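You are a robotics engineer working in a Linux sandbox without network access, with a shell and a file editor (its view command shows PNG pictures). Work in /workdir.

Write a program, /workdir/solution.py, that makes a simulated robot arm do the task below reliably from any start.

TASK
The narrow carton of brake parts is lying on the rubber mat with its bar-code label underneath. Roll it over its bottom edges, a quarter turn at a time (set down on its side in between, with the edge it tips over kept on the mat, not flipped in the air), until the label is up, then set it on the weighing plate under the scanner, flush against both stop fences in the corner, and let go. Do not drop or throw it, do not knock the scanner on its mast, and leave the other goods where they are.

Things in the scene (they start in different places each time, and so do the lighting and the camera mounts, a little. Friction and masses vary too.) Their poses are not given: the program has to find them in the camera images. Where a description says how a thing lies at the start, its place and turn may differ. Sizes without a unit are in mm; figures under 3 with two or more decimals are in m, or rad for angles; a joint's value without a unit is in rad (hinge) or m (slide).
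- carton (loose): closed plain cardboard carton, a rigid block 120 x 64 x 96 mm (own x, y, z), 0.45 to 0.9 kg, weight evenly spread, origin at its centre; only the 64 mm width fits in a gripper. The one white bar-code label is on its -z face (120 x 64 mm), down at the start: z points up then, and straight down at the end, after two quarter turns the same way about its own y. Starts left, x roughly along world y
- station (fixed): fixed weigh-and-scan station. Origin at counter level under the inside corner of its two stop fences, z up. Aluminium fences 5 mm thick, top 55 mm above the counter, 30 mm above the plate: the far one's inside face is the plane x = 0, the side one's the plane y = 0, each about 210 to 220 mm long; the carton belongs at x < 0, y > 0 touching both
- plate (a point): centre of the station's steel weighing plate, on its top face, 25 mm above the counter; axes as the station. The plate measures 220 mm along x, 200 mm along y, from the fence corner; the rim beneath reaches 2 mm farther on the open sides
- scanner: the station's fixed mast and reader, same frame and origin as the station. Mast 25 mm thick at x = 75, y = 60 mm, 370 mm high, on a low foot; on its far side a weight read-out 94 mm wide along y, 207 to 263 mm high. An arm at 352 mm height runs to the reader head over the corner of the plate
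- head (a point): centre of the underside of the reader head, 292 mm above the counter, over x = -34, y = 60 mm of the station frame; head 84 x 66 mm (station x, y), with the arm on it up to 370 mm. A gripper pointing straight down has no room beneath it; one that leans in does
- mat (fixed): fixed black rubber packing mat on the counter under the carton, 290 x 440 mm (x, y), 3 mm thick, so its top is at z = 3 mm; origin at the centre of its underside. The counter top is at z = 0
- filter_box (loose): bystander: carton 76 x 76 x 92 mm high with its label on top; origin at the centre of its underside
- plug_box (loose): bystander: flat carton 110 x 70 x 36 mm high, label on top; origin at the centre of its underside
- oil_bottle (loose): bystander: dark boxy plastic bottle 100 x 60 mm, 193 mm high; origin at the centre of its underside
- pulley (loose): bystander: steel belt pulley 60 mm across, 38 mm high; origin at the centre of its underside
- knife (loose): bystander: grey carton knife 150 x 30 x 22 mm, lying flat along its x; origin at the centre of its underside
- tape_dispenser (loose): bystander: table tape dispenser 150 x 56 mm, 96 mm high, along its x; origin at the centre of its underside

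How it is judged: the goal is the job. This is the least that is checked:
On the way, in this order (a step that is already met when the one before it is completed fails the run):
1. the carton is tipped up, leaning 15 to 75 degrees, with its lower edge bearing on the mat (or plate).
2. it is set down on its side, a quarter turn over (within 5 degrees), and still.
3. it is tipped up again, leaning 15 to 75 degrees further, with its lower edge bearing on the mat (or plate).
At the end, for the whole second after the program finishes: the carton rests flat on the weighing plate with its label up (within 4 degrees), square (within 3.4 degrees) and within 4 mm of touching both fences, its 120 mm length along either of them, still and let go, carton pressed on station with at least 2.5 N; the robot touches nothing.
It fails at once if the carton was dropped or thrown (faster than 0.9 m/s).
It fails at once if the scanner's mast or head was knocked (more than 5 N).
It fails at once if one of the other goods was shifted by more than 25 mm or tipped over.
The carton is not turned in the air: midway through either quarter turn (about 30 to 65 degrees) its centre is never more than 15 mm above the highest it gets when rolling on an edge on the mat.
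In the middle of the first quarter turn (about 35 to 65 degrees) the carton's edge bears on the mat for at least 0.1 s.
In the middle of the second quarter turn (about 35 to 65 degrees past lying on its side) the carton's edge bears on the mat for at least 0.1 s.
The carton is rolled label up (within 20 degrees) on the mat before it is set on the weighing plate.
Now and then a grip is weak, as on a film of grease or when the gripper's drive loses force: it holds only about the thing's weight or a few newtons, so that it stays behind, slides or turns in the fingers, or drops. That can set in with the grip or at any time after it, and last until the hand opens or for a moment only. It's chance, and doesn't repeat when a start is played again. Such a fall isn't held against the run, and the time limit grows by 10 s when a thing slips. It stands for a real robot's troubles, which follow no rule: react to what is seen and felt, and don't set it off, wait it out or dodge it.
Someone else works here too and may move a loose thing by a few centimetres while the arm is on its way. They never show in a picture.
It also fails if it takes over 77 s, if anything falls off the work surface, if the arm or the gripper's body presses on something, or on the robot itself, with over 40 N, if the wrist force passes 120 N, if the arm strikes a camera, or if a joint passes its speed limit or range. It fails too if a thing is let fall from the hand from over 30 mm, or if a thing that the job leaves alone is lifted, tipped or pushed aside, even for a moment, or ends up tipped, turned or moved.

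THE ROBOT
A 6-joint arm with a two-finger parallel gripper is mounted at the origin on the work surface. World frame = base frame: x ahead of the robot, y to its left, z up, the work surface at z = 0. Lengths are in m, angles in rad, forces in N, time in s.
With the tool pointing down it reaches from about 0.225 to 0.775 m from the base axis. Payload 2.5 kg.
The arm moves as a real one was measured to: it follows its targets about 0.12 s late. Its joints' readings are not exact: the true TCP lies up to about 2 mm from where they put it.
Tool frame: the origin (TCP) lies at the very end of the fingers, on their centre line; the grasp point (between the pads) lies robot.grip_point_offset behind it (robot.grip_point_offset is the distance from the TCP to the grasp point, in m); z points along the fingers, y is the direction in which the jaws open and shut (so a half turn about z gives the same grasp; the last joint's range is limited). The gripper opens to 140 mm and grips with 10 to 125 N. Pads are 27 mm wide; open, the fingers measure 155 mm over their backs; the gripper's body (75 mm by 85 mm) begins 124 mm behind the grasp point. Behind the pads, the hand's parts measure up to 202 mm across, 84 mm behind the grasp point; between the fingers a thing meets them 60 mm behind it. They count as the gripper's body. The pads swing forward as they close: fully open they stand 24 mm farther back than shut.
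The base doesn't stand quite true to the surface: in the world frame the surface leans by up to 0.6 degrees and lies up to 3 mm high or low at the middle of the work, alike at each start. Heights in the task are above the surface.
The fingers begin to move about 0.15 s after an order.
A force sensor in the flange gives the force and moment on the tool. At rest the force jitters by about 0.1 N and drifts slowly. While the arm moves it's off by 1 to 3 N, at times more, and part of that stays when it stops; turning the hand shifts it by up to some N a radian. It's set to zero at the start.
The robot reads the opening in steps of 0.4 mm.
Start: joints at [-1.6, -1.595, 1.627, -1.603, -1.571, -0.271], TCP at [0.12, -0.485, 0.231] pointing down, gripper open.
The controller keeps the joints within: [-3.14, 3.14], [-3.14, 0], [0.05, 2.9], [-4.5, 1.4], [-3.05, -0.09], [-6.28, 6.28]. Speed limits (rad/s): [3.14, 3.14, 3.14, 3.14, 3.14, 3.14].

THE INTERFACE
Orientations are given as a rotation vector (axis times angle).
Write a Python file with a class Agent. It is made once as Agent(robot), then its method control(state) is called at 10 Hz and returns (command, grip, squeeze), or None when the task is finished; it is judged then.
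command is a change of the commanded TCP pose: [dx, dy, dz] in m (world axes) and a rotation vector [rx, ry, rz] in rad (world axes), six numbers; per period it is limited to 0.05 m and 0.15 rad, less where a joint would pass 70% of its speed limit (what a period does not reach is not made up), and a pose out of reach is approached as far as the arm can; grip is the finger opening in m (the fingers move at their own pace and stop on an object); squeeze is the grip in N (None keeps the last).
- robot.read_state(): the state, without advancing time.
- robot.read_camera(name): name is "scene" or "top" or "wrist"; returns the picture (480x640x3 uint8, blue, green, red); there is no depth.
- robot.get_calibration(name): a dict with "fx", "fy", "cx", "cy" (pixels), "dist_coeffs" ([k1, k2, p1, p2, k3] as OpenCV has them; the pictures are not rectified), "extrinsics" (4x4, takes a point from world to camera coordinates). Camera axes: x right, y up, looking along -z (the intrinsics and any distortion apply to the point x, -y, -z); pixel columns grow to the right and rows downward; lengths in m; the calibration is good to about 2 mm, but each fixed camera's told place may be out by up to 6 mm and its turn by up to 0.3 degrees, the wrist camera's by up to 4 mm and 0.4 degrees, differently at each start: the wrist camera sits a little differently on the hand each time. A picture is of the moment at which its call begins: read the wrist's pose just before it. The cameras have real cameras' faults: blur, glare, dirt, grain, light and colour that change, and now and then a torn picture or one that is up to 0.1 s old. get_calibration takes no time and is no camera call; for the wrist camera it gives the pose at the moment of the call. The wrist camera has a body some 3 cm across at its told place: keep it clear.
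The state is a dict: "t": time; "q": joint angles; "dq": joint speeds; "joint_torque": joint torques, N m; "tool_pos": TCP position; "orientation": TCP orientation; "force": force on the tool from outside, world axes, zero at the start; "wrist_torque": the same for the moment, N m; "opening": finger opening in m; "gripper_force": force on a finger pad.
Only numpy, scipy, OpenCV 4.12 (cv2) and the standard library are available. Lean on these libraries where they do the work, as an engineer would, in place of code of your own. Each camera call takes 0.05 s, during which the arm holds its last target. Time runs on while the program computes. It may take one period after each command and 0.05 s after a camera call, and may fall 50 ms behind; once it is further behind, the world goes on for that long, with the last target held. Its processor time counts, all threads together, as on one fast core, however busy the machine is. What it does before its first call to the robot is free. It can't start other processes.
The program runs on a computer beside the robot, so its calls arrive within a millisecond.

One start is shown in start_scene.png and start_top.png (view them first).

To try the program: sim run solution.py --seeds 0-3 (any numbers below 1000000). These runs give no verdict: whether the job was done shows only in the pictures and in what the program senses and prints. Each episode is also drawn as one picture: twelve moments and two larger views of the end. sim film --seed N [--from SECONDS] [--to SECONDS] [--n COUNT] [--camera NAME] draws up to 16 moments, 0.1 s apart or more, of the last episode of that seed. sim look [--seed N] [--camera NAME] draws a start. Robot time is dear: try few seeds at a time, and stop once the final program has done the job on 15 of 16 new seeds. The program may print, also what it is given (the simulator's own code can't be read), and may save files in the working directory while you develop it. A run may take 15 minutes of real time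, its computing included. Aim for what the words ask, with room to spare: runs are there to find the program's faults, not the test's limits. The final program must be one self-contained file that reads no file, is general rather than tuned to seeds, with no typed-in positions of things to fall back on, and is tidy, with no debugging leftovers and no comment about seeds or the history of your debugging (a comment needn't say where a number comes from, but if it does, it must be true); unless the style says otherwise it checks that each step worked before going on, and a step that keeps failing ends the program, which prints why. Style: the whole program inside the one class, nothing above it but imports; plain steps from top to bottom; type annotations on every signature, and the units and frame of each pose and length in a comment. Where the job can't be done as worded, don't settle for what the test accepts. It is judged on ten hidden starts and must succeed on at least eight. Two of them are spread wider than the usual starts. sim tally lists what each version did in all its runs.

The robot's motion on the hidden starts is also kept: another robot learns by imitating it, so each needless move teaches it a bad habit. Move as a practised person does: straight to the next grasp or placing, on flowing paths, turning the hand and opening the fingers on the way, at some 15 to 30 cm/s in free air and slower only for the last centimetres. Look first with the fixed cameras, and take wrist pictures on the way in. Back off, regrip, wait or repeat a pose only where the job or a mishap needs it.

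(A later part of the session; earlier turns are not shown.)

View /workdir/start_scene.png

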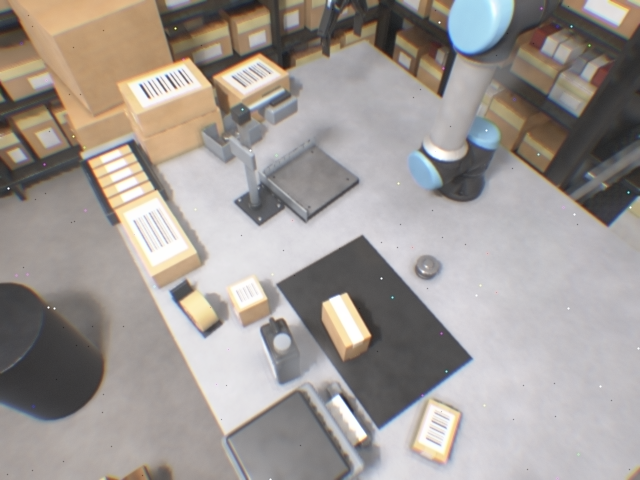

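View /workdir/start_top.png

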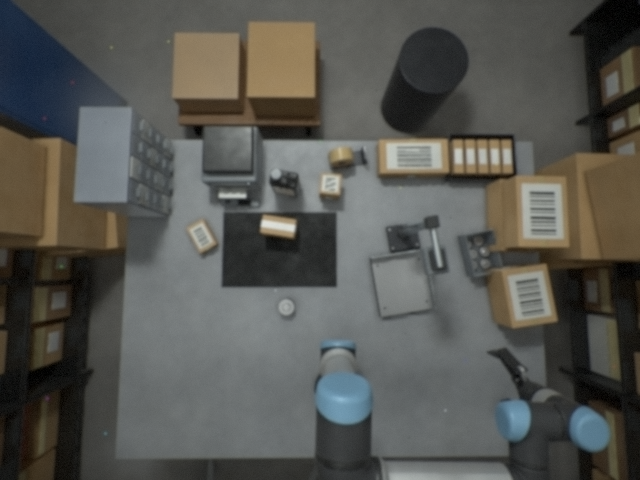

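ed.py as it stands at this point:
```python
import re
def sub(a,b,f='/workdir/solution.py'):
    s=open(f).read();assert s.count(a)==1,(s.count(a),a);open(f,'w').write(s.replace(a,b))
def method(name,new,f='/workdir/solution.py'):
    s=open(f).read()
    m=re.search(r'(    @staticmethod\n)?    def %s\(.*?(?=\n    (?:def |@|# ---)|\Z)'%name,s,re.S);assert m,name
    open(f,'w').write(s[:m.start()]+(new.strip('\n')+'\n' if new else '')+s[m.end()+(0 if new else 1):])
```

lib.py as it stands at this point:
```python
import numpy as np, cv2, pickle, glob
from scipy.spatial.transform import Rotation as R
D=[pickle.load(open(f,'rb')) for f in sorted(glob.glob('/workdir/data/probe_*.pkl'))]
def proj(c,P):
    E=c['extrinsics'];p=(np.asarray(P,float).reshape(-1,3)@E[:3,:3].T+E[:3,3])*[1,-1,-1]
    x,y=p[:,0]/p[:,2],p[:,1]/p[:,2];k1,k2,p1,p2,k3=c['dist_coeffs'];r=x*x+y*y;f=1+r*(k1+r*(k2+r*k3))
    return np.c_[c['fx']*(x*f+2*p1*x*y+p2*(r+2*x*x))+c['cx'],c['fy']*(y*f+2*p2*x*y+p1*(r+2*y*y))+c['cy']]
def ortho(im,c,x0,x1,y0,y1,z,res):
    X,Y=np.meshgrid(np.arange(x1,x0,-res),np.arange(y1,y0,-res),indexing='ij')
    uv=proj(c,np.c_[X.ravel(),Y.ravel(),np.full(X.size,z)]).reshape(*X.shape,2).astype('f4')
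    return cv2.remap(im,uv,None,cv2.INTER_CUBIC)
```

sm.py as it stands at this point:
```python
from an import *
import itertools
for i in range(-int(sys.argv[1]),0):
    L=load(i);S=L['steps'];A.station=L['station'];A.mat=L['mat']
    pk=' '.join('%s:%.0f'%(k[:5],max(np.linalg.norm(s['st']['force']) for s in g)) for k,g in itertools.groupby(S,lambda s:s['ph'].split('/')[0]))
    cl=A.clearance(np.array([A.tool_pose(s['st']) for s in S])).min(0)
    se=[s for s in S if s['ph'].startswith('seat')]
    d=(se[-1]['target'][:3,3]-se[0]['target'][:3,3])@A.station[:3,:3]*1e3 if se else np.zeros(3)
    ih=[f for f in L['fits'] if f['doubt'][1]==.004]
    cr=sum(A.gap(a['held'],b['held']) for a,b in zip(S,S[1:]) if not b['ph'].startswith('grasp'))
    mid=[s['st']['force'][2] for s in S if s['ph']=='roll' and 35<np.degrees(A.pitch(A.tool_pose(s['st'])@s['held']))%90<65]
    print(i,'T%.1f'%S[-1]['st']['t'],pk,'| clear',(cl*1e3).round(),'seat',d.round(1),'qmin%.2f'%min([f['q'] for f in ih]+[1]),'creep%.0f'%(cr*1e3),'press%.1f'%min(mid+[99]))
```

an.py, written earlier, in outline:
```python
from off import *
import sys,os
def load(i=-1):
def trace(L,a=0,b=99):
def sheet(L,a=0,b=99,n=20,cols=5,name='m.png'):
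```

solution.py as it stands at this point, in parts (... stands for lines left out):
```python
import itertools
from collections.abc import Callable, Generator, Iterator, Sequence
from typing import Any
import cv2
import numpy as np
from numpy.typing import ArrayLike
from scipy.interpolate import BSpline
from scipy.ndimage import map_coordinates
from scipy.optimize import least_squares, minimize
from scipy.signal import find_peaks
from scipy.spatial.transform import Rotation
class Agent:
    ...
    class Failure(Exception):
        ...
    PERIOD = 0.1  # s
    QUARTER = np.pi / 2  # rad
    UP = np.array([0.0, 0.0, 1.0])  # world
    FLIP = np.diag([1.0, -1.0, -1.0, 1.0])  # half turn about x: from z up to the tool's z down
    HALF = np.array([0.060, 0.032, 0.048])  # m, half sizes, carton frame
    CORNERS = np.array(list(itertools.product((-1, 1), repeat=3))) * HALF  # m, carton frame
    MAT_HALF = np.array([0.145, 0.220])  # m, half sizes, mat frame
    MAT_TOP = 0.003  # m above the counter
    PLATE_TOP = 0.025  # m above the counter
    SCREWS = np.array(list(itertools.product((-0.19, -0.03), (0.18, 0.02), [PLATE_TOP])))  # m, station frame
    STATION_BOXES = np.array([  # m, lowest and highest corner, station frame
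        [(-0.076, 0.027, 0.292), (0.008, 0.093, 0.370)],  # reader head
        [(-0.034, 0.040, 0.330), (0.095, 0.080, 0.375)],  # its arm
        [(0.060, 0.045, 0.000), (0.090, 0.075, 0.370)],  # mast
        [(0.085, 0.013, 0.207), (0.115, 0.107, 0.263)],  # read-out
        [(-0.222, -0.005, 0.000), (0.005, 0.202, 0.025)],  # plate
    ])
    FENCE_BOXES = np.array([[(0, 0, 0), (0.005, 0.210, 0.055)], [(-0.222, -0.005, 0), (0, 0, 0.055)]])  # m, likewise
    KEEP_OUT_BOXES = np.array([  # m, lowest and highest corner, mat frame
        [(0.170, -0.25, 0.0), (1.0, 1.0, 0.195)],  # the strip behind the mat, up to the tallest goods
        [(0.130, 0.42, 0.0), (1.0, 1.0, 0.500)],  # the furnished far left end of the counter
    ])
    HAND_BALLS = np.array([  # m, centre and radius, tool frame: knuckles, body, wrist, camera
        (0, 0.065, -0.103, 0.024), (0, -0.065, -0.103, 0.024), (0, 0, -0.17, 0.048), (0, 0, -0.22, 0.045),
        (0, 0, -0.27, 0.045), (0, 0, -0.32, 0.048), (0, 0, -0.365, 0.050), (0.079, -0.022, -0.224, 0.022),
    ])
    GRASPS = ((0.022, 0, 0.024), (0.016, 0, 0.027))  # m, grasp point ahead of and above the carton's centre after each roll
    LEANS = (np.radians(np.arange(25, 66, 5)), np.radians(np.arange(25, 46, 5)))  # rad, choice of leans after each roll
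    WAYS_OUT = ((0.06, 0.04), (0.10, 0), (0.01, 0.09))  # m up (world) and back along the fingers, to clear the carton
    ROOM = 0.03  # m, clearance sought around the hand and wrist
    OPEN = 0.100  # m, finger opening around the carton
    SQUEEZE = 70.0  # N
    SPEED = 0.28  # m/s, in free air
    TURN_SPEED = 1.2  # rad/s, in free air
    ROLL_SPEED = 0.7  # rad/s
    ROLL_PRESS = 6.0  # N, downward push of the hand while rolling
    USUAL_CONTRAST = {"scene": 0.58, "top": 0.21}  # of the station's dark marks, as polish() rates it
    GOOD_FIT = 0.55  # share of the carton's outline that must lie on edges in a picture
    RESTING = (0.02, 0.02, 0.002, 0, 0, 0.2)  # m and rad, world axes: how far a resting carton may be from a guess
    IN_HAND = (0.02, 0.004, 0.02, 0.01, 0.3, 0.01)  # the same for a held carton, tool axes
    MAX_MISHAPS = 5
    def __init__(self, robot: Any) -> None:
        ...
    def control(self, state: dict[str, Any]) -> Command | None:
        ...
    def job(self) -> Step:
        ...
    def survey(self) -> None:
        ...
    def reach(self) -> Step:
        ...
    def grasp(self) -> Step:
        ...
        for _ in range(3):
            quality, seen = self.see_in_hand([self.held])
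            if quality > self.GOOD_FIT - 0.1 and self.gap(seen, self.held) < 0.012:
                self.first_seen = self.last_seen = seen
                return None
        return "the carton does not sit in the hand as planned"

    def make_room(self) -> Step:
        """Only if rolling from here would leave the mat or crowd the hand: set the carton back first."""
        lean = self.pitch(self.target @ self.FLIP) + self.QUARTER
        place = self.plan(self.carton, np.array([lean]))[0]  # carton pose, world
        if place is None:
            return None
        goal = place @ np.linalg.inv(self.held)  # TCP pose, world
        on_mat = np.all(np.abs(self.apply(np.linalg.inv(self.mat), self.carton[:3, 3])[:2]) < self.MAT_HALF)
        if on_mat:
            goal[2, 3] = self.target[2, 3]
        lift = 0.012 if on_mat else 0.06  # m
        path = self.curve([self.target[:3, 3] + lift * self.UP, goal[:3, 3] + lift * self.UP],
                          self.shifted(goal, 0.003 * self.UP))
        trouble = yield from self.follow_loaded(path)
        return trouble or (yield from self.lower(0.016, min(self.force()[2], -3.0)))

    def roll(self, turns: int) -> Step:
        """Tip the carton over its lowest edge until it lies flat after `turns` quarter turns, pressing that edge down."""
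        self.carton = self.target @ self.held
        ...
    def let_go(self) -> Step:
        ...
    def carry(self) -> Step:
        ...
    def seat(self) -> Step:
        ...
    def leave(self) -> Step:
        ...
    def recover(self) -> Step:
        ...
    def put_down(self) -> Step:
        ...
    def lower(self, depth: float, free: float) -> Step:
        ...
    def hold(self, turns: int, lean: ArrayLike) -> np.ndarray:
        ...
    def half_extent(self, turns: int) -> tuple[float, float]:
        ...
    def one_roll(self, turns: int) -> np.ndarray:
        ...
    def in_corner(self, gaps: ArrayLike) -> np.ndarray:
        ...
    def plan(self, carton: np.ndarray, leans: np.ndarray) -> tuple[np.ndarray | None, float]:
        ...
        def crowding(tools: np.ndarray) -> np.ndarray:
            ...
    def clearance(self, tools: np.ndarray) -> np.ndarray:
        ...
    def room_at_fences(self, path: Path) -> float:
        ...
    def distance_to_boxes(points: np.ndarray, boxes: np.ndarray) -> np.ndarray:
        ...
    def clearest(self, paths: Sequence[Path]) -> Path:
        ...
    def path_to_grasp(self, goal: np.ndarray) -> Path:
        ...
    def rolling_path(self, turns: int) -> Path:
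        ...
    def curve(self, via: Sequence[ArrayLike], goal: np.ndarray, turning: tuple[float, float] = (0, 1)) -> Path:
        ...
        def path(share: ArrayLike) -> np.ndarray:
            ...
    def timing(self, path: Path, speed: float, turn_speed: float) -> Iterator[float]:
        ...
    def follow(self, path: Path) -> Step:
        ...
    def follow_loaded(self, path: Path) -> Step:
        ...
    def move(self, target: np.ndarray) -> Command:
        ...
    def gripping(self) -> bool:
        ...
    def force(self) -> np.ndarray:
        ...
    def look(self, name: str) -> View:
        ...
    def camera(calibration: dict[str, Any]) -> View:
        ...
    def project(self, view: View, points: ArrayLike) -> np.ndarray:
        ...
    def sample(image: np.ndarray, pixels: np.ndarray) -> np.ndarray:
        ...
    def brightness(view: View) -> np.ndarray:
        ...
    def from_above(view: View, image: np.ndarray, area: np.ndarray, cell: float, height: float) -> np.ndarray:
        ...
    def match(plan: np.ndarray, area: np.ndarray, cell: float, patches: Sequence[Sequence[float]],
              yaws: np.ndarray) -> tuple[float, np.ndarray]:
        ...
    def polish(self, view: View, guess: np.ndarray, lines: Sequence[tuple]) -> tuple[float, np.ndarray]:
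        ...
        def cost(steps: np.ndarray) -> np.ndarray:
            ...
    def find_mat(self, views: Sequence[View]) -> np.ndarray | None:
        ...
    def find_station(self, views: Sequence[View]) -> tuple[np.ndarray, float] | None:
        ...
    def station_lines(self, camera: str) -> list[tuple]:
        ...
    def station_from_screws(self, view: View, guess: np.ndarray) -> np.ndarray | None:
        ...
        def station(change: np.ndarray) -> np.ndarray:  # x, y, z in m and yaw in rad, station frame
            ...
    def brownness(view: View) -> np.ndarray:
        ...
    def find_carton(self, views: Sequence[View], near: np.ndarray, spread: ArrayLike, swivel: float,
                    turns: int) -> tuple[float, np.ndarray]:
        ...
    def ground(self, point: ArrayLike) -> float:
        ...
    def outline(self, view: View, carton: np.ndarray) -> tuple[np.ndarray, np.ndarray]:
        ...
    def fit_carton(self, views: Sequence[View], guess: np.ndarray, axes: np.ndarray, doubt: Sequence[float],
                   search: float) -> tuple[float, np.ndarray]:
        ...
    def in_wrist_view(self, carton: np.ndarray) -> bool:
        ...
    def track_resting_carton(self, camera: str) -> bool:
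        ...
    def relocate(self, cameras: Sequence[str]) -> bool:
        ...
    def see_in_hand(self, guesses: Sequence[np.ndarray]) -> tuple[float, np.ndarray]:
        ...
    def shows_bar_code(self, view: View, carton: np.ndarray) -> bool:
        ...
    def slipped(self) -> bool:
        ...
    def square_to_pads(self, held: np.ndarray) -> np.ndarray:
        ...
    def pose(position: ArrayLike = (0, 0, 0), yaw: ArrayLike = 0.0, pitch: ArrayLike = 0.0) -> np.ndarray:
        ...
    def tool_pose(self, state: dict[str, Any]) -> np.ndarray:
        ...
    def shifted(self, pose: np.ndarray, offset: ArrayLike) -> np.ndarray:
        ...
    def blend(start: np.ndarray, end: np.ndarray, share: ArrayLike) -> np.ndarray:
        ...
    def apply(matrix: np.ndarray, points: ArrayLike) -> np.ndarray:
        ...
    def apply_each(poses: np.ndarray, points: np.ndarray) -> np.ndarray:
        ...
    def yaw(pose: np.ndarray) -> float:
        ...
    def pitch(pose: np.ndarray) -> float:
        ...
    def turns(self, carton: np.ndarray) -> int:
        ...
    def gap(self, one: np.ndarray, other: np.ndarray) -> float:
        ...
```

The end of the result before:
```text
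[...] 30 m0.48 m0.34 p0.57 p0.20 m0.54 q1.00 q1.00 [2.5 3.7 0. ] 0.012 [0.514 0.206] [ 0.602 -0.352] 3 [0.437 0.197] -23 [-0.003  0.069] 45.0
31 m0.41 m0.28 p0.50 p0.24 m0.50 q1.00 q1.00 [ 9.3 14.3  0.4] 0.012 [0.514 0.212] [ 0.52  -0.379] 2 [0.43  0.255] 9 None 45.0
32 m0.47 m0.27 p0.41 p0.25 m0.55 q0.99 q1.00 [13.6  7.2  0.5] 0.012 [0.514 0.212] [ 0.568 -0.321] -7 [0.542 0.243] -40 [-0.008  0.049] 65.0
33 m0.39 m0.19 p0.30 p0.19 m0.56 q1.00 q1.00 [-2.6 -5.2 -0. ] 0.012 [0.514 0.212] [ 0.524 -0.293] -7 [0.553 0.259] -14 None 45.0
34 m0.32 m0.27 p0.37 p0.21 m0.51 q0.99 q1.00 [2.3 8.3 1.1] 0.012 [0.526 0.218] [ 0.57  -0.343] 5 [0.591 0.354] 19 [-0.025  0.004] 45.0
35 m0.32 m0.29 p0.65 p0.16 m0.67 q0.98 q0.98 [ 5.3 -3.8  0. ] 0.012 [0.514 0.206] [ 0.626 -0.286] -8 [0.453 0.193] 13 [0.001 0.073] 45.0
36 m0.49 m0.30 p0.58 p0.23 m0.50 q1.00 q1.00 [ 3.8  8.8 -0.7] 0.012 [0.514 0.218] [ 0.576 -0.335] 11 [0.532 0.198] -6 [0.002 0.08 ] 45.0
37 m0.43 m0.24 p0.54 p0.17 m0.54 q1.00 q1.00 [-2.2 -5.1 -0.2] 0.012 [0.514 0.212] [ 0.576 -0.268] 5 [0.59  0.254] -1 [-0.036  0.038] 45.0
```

```bash
cd /workdir; python3 - <<'E'
from ed import *
method('make_room','''
    def make_room(self) -> Step:
        """Only if rolling from here would run off the mat or crowd the hand: first draw the carton back, flat, and square it."""
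        lean = self.pitch(self.target @ self.FLIP) + self.QUARTER  # rad
        place = self.plan(self.carton, np.array([lean]))[0]  # carton pose, world
        if place is None:
            return None
        goal = self.shifted(place @ np.linalg.inv(self.held), 0.004 * self.UP)  # TCP pose, world
        lift = 0.06  # m, enough to come back over the plate's edge after a mishap
        if np.all(np.abs(self.apply(np.linalg.inv(self.mat), self.carton[:3, 3])[:2]) < self.MAT_HALF):
            goal[2, 3], lift = self.target[2, 3] + 0.0015, 0.006  # m, world z; m
        via = [self.target[:3, 3] + lift * self.UP, goal[:3, 3] + lift * self.UP]  # m, world
        return (yield from self.follow_loaded(self.curve(via, goal)))
''')
E
for s in 104 105 106 107; do sim look --seed $s --camera top; done > /tmp/l; python3 - <<'E'
from lib import *
for s,l in zip(range(104,108),open('/tmp/l')):
    im=cv2.imread(l.split()[1]);print(s,np.argmax([np.corrcoef(im.ravel()[::7],d['top'][0][0].ravel()[::7])[0,1] for d in D]))
E
. ./inj.sh; inj "[('grasp',2,0.3,9,.064),('carry',1,1.45,9,.066),('seat',1,0.5,.3,.068),('carry',1,0.5,9,.0635)]" 16,104,105,106; python3 sm.py 4
```

```text
104 14
105 15
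106 16
107 17
seed 16: ran (22.43 s, 0.18 s of it while the program computed)
  peaks (forces smoothed over 0.04 s; joint_speed as a share of its limit): {'wrist_N': 23.1, 'joint_speed': 0.47}; upsets: ['carton was moved 20 mm at 2.5 s']
  printed:
    scenario ('seat', 1, 0.5, 0.3, 0.068)
    inject at 18.5
    Done at 21.1 s: the carton is label up in the corner.
    /workdir/data/run_220321371.pkl reach@0.0 grasp@4.4 make_room@4.8 roll@5.9 let_go@9.0 reach@9.3 grasp@11.5 roll@11.9 carry@15.1 seat@18.0 leave@20.0 @21.1
seed 104: ran (33.05 s, 0.3 s of it while the program computed)
  peaks (forces smoothed over 0.04 s; joint_speed as a share of its limit): {'wrist_N': 13.14, 'joint_speed': 0.39}
  printed:
    scenario ('carry', 1, 1.45, 9, 0.066)
    Mishap at 7.7 s: the carton slipped while rolling
    inject at 22.0
    Mishap at 22.4 s: the carton slipped while carried
    Done at 31.7 s: the carton is label up in the corner.
    /workdir/data/run_220348882.pkl reach@0.0 grasp@4.6 make_room@5.0 roll@6.3 recover@7.7 reach@9.9 grasp@10.9 roll@11.3 let_go@14.5 reach@14.7 grasp@17.0 roll@17.4 carry@20.5 recover@22.4 reach@24.0 grasp@25.5 carry@25.9 seat@27.9 leave@30.6 @31.7
seed 105: ran (34.28 s, 0.23 s of it while the program computed)
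  peaks (forces smoothed over 0.04 s; joint_speed as a share of its limit): {'wrist_N': 25.6, 'joint_speed': 0.43}; upsets: ['carton was moved 29 mm at 2.9 s']
  printed:
    scenario ('carry', 1, 0.5, 9, 0.0635)
    inject at 15.7
    Mishap at 21.0 s: the carton slipped at the fences
    Mishap at 26.3 s: the carton slipped at the fences
    Done at 32.9 s: the carton is label up in the corner.
    /workdir/data/run_220361319.pkl reach@0.0 grasp@4.4 make_room@4.8 roll@5.8 let_go@8.9 reach@9.2 grasp@11.6 roll@12.0 carry@15.1 seat@18.0 recover@21.0 reach@21.6 grasp@22.3 carry@22.7 seat@23.4 recover@26.3 reach@26.9 grasp@27.5 carry@27.9 seat@28.6 leave@31.9 @32.9
seed 106: ran (28.0 s, 0.3 s of it while the program computed)
  peaks (forces smoothed over 0.04 s; joint_speed as a share of its limit): {'wrist_N': 11.4, 'joint_speed': 0.38}
  printed:
    scenario ('grasp', 2, 0.3, 9, 0.064)
    inject at 12.0
    Mishap at 13.1 s: the carton slipped while rolling
    Done at 26.6 s: the carton is label up in the corner.
    /workdir/data/run_220333448.pkl reach@0.0 grasp@5.0 make_room@5.4 roll@6.1 let_go@9.2 reach@9.4 grasp@11.7 roll@12.2 recover@13.1 reach@14.3 grasp@15.7 roll@16.1 carry@19.2 seat@22.4 leave@25.6 @26.6
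seed 16 drawn, picture: /workdir/pics/film_62_16.png
seed 104 drawn, picture: /workdir/pics/film_62_104.png
seed 105 drawn, picture: /workdir/pics/film_62_105.png
seed 106 drawn, picture: /workdir/pics/film_62_106.png
4 run
-4 T21.1 reach:4 grasp:2 make_:7 roll:16 let_g:12 reach:4 grasp:3 roll:17 carry:12 seat:18 leave:23 :5 | clear [ 51. 120. 178.] seat [10.1 -8.3 -1. ] qmin0.47 creep289 press8.1
-3 T26.6 reach:3 grasp:2 make_:8 roll:13 let_g:13 reach:3 grasp:2 roll:5 recov:4 reach:3 grasp:3 roll:11 carry:10 seat:7 leave:5 :4 | clear [51. 17. 66.] seat [12.9 -9.  -9. ] qmin0.19 creep421 press4.5
-2 T31.7 reach:3 grasp:4 make_:9 roll:11 recov:10 reach:2 grasp:1 roll:13 let_g:12 reach:2 grasp:5 roll:12 carry:12 recov:2 reach:2 grasp:6 carry:11 seat:11 leave:3 :2 | clear [ 38.   3. 109.] seat [ 14. -16.  -3.] qmin0.13 creep316 press7.0
-1 T32.9 reach:5 grasp:12 make_:11 roll:12 let_g:14 reach:5 grasp:8 roll:13 carry:13 seat:16 recov:6 reach:5 grasp:10 carry:25 seat:11 recov:10 reach:5 grasp:10 carry:10 seat:12 leave:20 :4 | clear [ 36.  35. 116.] seat [ 16.3 -12.4  -9.5] qmin0.00 creep342 press3.8
```

```bash
cd /workdir; python3 - <<'E'
from an import *
L=load(220348882);trace(L,6.2,8.2);fits(L,4.9,8.2);sheet(L,6,7.75,5,name='a.png')
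L=load(220361319);fits(L,17,33);sheet(L,17.5,21.1,5,name='b.png');sheet(L,22.6,26.35,5,name='c.png')
L=load(220321371);fits(L,17,22);sheet(L,17,22,5,name='d.png')
cv2.imwrite('m.png',np.vstack([cv2.imread(c+'.png') for c in 'abcd']))
E
```

View /workdir/m.png

```text
6.22 make_room/follow_l [534.  328.1  58.2] [-0.  -1.2  0.5] lean-25 F [-0.8 -0.1 -8.1] o62.3 g71 c0
6.32 roll               [534.  327.2  58.8] [-0.4  0.6 -0.9] lean-25 F [-0.6 -1.5 -4.2] o62.3 g72 c40
6.47 roll               [534.  325.5  60.7] [-0.3  2.2 -2.8] lean-25 F [-0.3 -0.5 -3. ] o62.3 g72 c0
6.57 roll               [534.  322.8  63.7] [-0.4  4.4 -5.1] lean-24 F [-1.4  0.8 -0.1] o62.3 g72 c0
6.67 roll               [534.  319.   67.7] [-0.4  6.7 -7.3] lean-22 F [-2.4  2.5  2.2] o62.3 g72 c0
6.77 roll               [534.  314.4  72.3] [-0.3  8.9 -8.8] lean-20 F [-2.5  4.9  5.6] o62.3 g72 c30
6.92 roll               [534.  309.4  76.5] [-0.2  9.6 -8.3] lean-16 F [-2.8  4.6  7. ] o62.3 g72 c0
7.02 roll               [534.  304.2  80.5] [-0.2 11.  -8.4] lean-13 F [-3.6  3.7  9.3] o62.3 g73 c0
7.12 roll               [534.  298.7  84.1] [-0.1 11.6 -7.8] lean-9 F [-3.1  2.9  8.8] o62.3 g73 c2
7.22 roll               [534.  293.   87.3] [-0.  12.1 -7. ] lean-5 F [-3.   2.5  8.7] o62.3 g73 c43
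7.37 roll               [534.  287.1  90. ] [ 0.  11.5 -5.4] lean0 F [-2.4  2.5  6.3] o62.3 g72 c0
7.47 roll               [534.  281.   92.4] [ 0.  12.8 -5.1] lean3 F [-2.5  1.1  9.8] o62.3 g73 c2
7.57 roll               [534.  274.8  94.5] [ 0.1 13.2 -4.4] lean7 F [-2.5  0.4 10.5] o62.3 g73 c0
7.67 recover            [534.1 275.2  94.6] [-0.   6.7 -2.1] lean11 F [-1.9 -0.5 10. ] o62.3 g73 c98
7.92 recover            [534.1 275.2  94.6] [ 0.1 -0.4  0.3] lean16 F [-1.9 -0.4  5.6] o62.3 g72 c0
8.02 recover/put_down   [534.1 276.5  94.2] [ 0.1 -1.5  0.7] lean16 F [-1.6 -0.4  3.9] o62.3 g72 c187
8.17 recover/put_down   [534.1 279.3  93.5] [ 0.1 -3.9  1.3] lean15 F [-1.3 -0.9  4.3] o62.3 g72 c0
4.97 n1 q0.96 [568.7 202.7  51. ] [-125.4   -1.5] hand [13.2 -0.6 12.7] 203.4
5.42 n1 q0.96 [565.1 215.5  54.1] [-116.9   -1.7] hand [13.1 -0.6 13. ] 203.3
5.87 n1 q0.95 [540.8 285.8  55.8] [-101.6   -1.8] hand [13.2 -0.6 13.2] 203.2
6.32 n1 q0.91 [533.9 310.6  52. ] [-90.8  -1.4] hand [13.  -0.6 12.6] 203.7
6.77 n1 q0.91 [534.2 306.7  56.8] [-90.    3.8] hand [13.4 -0.5 11.9] 203.6
7.22 n1 q0.91 [534.5 290.9  69.4] [-90.   18.8] hand [13.3 -0.5 12.1] 203.4
7.67 n1 q0.76 [534.7 271.8  85.9] [-90.   42.9] hand [11.2 -0.6  4.4] 211.5
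7.67 n1 q0.77 [534.7 268.9  86.7] [-90.   44.8] hand [11.2 -0.6  4.4] 211.5
7.67 n1 q0.67 [534.8 266.9  86.9] [-90.1  45.4] hand [11.1 -0.7  4.7] 210.8
8.02 n1 q0.67 [534.8 265.6  87.4] [-90.1  46.5] hand [11.1 -0.6  4.7] 211.0
8.02 n1 q0.67 [534.8 265.7  87.4] [-90.1  46.7] hand [11.  -0.6  4.8] 211.1
8.02 n1 q0.77 [534.8 265.4  79.7] [-90.1  39.2] hand [13.3 -0.6 12.1] 203.6
8.02 n1 q0.68 [534.9 265.8  87.2] [-90.1  46.8] hand [10.9 -0.6  5. ] 211.2
8.02 n1 q0.63 [534.7 254.4  74.6] [-90.1   8.6] hand [25.3 -0.5 14. ] 173.0
8.02 n1 q0.77 [534.7 265.7  80. ] [-90.1  39.9] hand [13.  -0.5 11.9] 204.3
8.02 n1 q0.79 [534.8 266.1  81.4] [-90.1  41.9] hand [12.2 -0.6 10.7] 206.3
8.02 n1 q0.77 [534.7 265.1  78. ] [-90.   37.1] hand [14.1 -0.5 13.6] 201.5
8.02 n1 q0.68 [534.7 266.1  86. ] [-90.1  47.7] hand [11.  -0.5  6.2] 212.1
8.02 n1 q0.69 [534.5 252.9  76. ] [-90.1  10.1] hand [26.4 -0.3 12.3] 174.5
8.02 n1 q0.49 [533.7 263.7  97.7] [-89.9 -18.5] hand [10.2  0.5 -5.7] 146.0
8.02 n1 q0.33 [535.5 239.9  45.2] [-90.3 131.2] hand [47.2 -1.2 38.5] -64.3
17.39 n1 q0.82 [ 456.8 -207.9   84.7] [-177.9  182. ] hand [-0.1  3.7 15.9] -28.0
17.84 n1 q0.85 [ 468.2 -258.4   78.8] [-179.6  181. ] hand [-0.4  3.9 16.1] -29.0
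20.99 n1 q0.88 [ 484.7 -278.8   74. ] [-179.6  176.3] hand [ 5.1  4.1 16.3] -33.8
20.99 n1 q0.88 [ 484.7 -278.8   74.1] [-179.6  176.2] hand [ 5.   4.  16.3] -33.9
20.99 n1 q0.88 [ 484.7 -278.8   74.2] [-179.6  176.3] hand [ 5.   4.  16.3] -33.8
21.34 n1 q0.88 [ 484.2 -279.1   74.5] [-179.8  176.3] hand [ 5.1  3.6 15.8] -33.8
21.34 n1 q0.42 [ 495.3 -279.7   78.1] [-179.9  198.1] hand [-6.3  3.  18.2] -12.0
21.34 n1 q0.88 [ 484.1 -279.2   74.6] [-179.8  176.1] hand [ 5.1  3.5 15.6] -33.9
21.34 n1 q0.55 [ 496.2 -279.9   60.2] [-179.9  215.3] hand [ 1.9  2.7 34.2] 5.2
21.34 n1 q0.66 [ 479.2 -279.2   68.4] [-179.9  146. ] hand [12.5  3.6 18.5] -64.0
21.34 n1 q0.88 [ 484.3 -279.1   74.4] [-179.8  176.3] hand [ 5.1  3.6 15.9] -33.8
21.34 n1 q0.88 [ 484.3 -279.1   74.2] [-179.8  176.6] hand [ 5.2  3.6 16. ] -33.5
21.34 n1 q0.71 [ 485.4 -279.2   61.4] [-179.9  149.3] hand [10.7  3.5 27.7] -60.8
21.34 n1 q0.89 [ 484.7 -279.1   73.8] [-179.7  176.8] hand [ 5.   3.6 16.6] -33.2
21.34 n1 q0.88 [ 484.2 -279.2   74.5] [-179.8  175.8] hand [ 5.1  3.6 15.7] -34.3
21.34 n1 q0.00 [529.4 165.6  64.2] [-89.9  90. ] hand [-29.6 448.1  48.2] 269.9
21.34 n1 q0.00 [529.5  57.6  52.2] [-89.9 180. ] hand [-23.5 340.1  58.5] -0.1
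21.59 n1 q0.49 [ 471.  -277.1   84.3] [-176.7   90. ] hand [11.7  5.7  0.7] 239.9
21.59 n1 q0.26 [ 465.2 -282.3   84.8] [115.  90.] hand [16.5  0.5 -2.7] 256.4
21.59 n1 q0.40 [ 474.4 -278.2   85. ] [-178.4   90. ] hand [8.5 4.6 1.8] 239.9
21.59 n1 q0.88 [ 484.1 -279.    70.2] [-179.2  180. ] hand [ 7.5  3.8 19.4] -30.1
21.59 n1 q0.88 [ 484.  -278.8   70.2] [-179.1  180. ] hand [ 7.6  3.9 19.4] -30.1
21.59 n1 q0.88 [ 484.  -278.9   70.2] [-179.2  180. ] hand [ 7.6  3.9 19.4] -30.1
21.59 n1 q0.88 [ 485.1 -278.9   68.7] [-179.2  179.7] hand [ 7.3  3.9 21.3] -30.4
21.59 n1 q0.88 [ 485.1 -278.9   68.7] [-179.2  179.7] hand [ 7.4  3.9 21.3] -30.4
21.93 n1 q0.92 [ 484.5 -278.9   68.7] [-179.3  179.7] hand [ 8.2  2.9 20.2] -31.9
22.68 n1 q0.76 [ 485.3 -275.9   69. ] [-179.3  180.6] hand [ 2.   3.7 13.4] -34.2
23.13 n1 q0.83 [ 474.8 -267.4   80.4] [-179.7  181.3] hand [ 3.9  3.9 12.4] -33.5
26.28 n1 q0.82 [ 484.6 -279.3   68.4] [-179.7  180.9] hand [13.8  3.9 19.3] -33.6
26.28 n1 q0.82 [ 484.6 -279.3   68.4] [-179.7  181. ] hand [13.8  3.8 19.4] -33.6
26.28 n1 q0.82 [ 484.5 -279.3   68.4] [-179.7  181.1] hand [13.9  3.8 19.4] -33.5
26.63 n1 q0.82 [ 484.4 -279.5   68.5] [-179.6  181. ] hand [13.9  3.6 19.4] -33.5
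26.63 n1 q0.48 [ 490.3 -279.8   79.1] [-179.9  197.2] hand [ 3.1  3.3 14. ] -17.4
26.63 n1 q0.82 [ 484.4 -279.6   68.7] [-179.7  180.6] hand [13.8  3.5 19.2] -33.9
26.63 n1 q0.49 [ 489.  -279.9   80.2] [-179.9  198.2] hand [ 3.5  3.2 12.3] -16.4
26.63 n1 q0.59 [ 475.9 -279.6   73.9] [-179.9  133.8] hand [17.8  3.5 10.1] -80.8
26.63 n1 q0.82 [ 484.5 -279.5   68.3] [-179.6  181.1] hand [13.9  3.6 19.6] -33.5
26.63 n1 q0.82 [ 484.5 -279.5   68.3] [-179.6  181.3] hand [13.9  3.6 19.6] -33.3
26.63 n1 q0.62 [ 490.  -280.    49.4] [-179.9  152.3] hand [20.1  3.1 38.2] -62.2
26.63 n1 q0.82 [ 484.5 -279.4   68.3] [-179.6  181.4] hand [14.   3.7 19.6] -33.1
26.63 n1 q0.82 [ 484.3 -279.6   68.7] [-179.7  180.3] hand [13.9  3.5 19.1] -34.2
26.63 n1 q0.83 [ 484.8 -279.    68.1] [-179.3  180.8] hand [13.8  4.2 19.9] -33.8
26.63 n1 q0.68 [ 379.7 -277.8   98.2] [-179.2  240.1] hand [ 83.3   5.6 -64.5] 25.6
26.88 n1 q0.46 [ 470.9 -277.    84.2] [-176.5   90. ] hand [15.9  6.1 -1.3] 235.5
26.88 n1 q0.39 [ 470.7 -262.5   85.6] [-155.   90.] hand [15.2 20.6 -2.5] 238.0
26.88 n1 q0.45 [ 469.6 -277.1   84.4] [-176.8   90. ] hand [16.8  6.  -2.3] 235.5
26.88 n1 q0.90 [ 483.2 -279.    70.1] [-179.2  180. ] hand [13.7  4.  17.3] -34.5
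26.88 n1 q0.43 [ 483.2 -264.4   70.9] [-163.3  180. ] hand [13.2 18.6 16.6] -33.4
26.88 n1 q0.90 [ 483.2 -279.    70.1] [-179.2  180. ] hand [13.7  4.1 17.3] -34.5
26.88 n1 q0.90 [ 483.9 -278.9   68.7] [-179.2  180.2] hand [14.   4.1 18.8] -34.3
26.88 n1 q0.90 [ 483.9 -278.9   68.7] [-179.2  180.1] hand [13.9  4.1 18.8] -34.4
27.13 n1 q0.88 [ 483.9 -279.    68.9] [-179.4  180.1] hand [ 9.5  2.2 17.5] -34.7
27.88 n1 q0.76 [ 484.8 -275.9   69. ] [-179.4  180.6] hand [ 2.4  3.6 13.4] -34.6
28.33 n1 q0.85 [ 474.2 -267.4   80.2] [-179.8  181.1] hand [ 4.1  3.8 12.5] -33.8
31.88 n1 q0.79 [ 484.8 -279.    69.7] [-179.8  180.2] hand [ 2.7  3.9 13.2] -34.1
32.93 n1 q0.93 [ 482.6 -278.9   70.9] [179.9 180. ] hand [-13.3   4.3  88.1] -34.4
17.33 n1 q0.90 [ 483.9 -229.3   86.9] [179.3 179.9] hand [ 2.  -0.3 15.4] -33.9
17.78 n1 q0.90 [ 492.5 -294.1   80.8] [175.6 180.1] hand [ 2.1 -0.2 16. ] -33.7
20.03 n1 q0.83 [ 506.6 -320.3   72.5] [175.6 180.7] hand [ 7.3 -0.2 21.1] -33.5
21.08 n1 q0.93 [ 506.6 -320.3   73. ] [175.7 180. ] hand [-12.9  -0.3  96.9] -33.9
```

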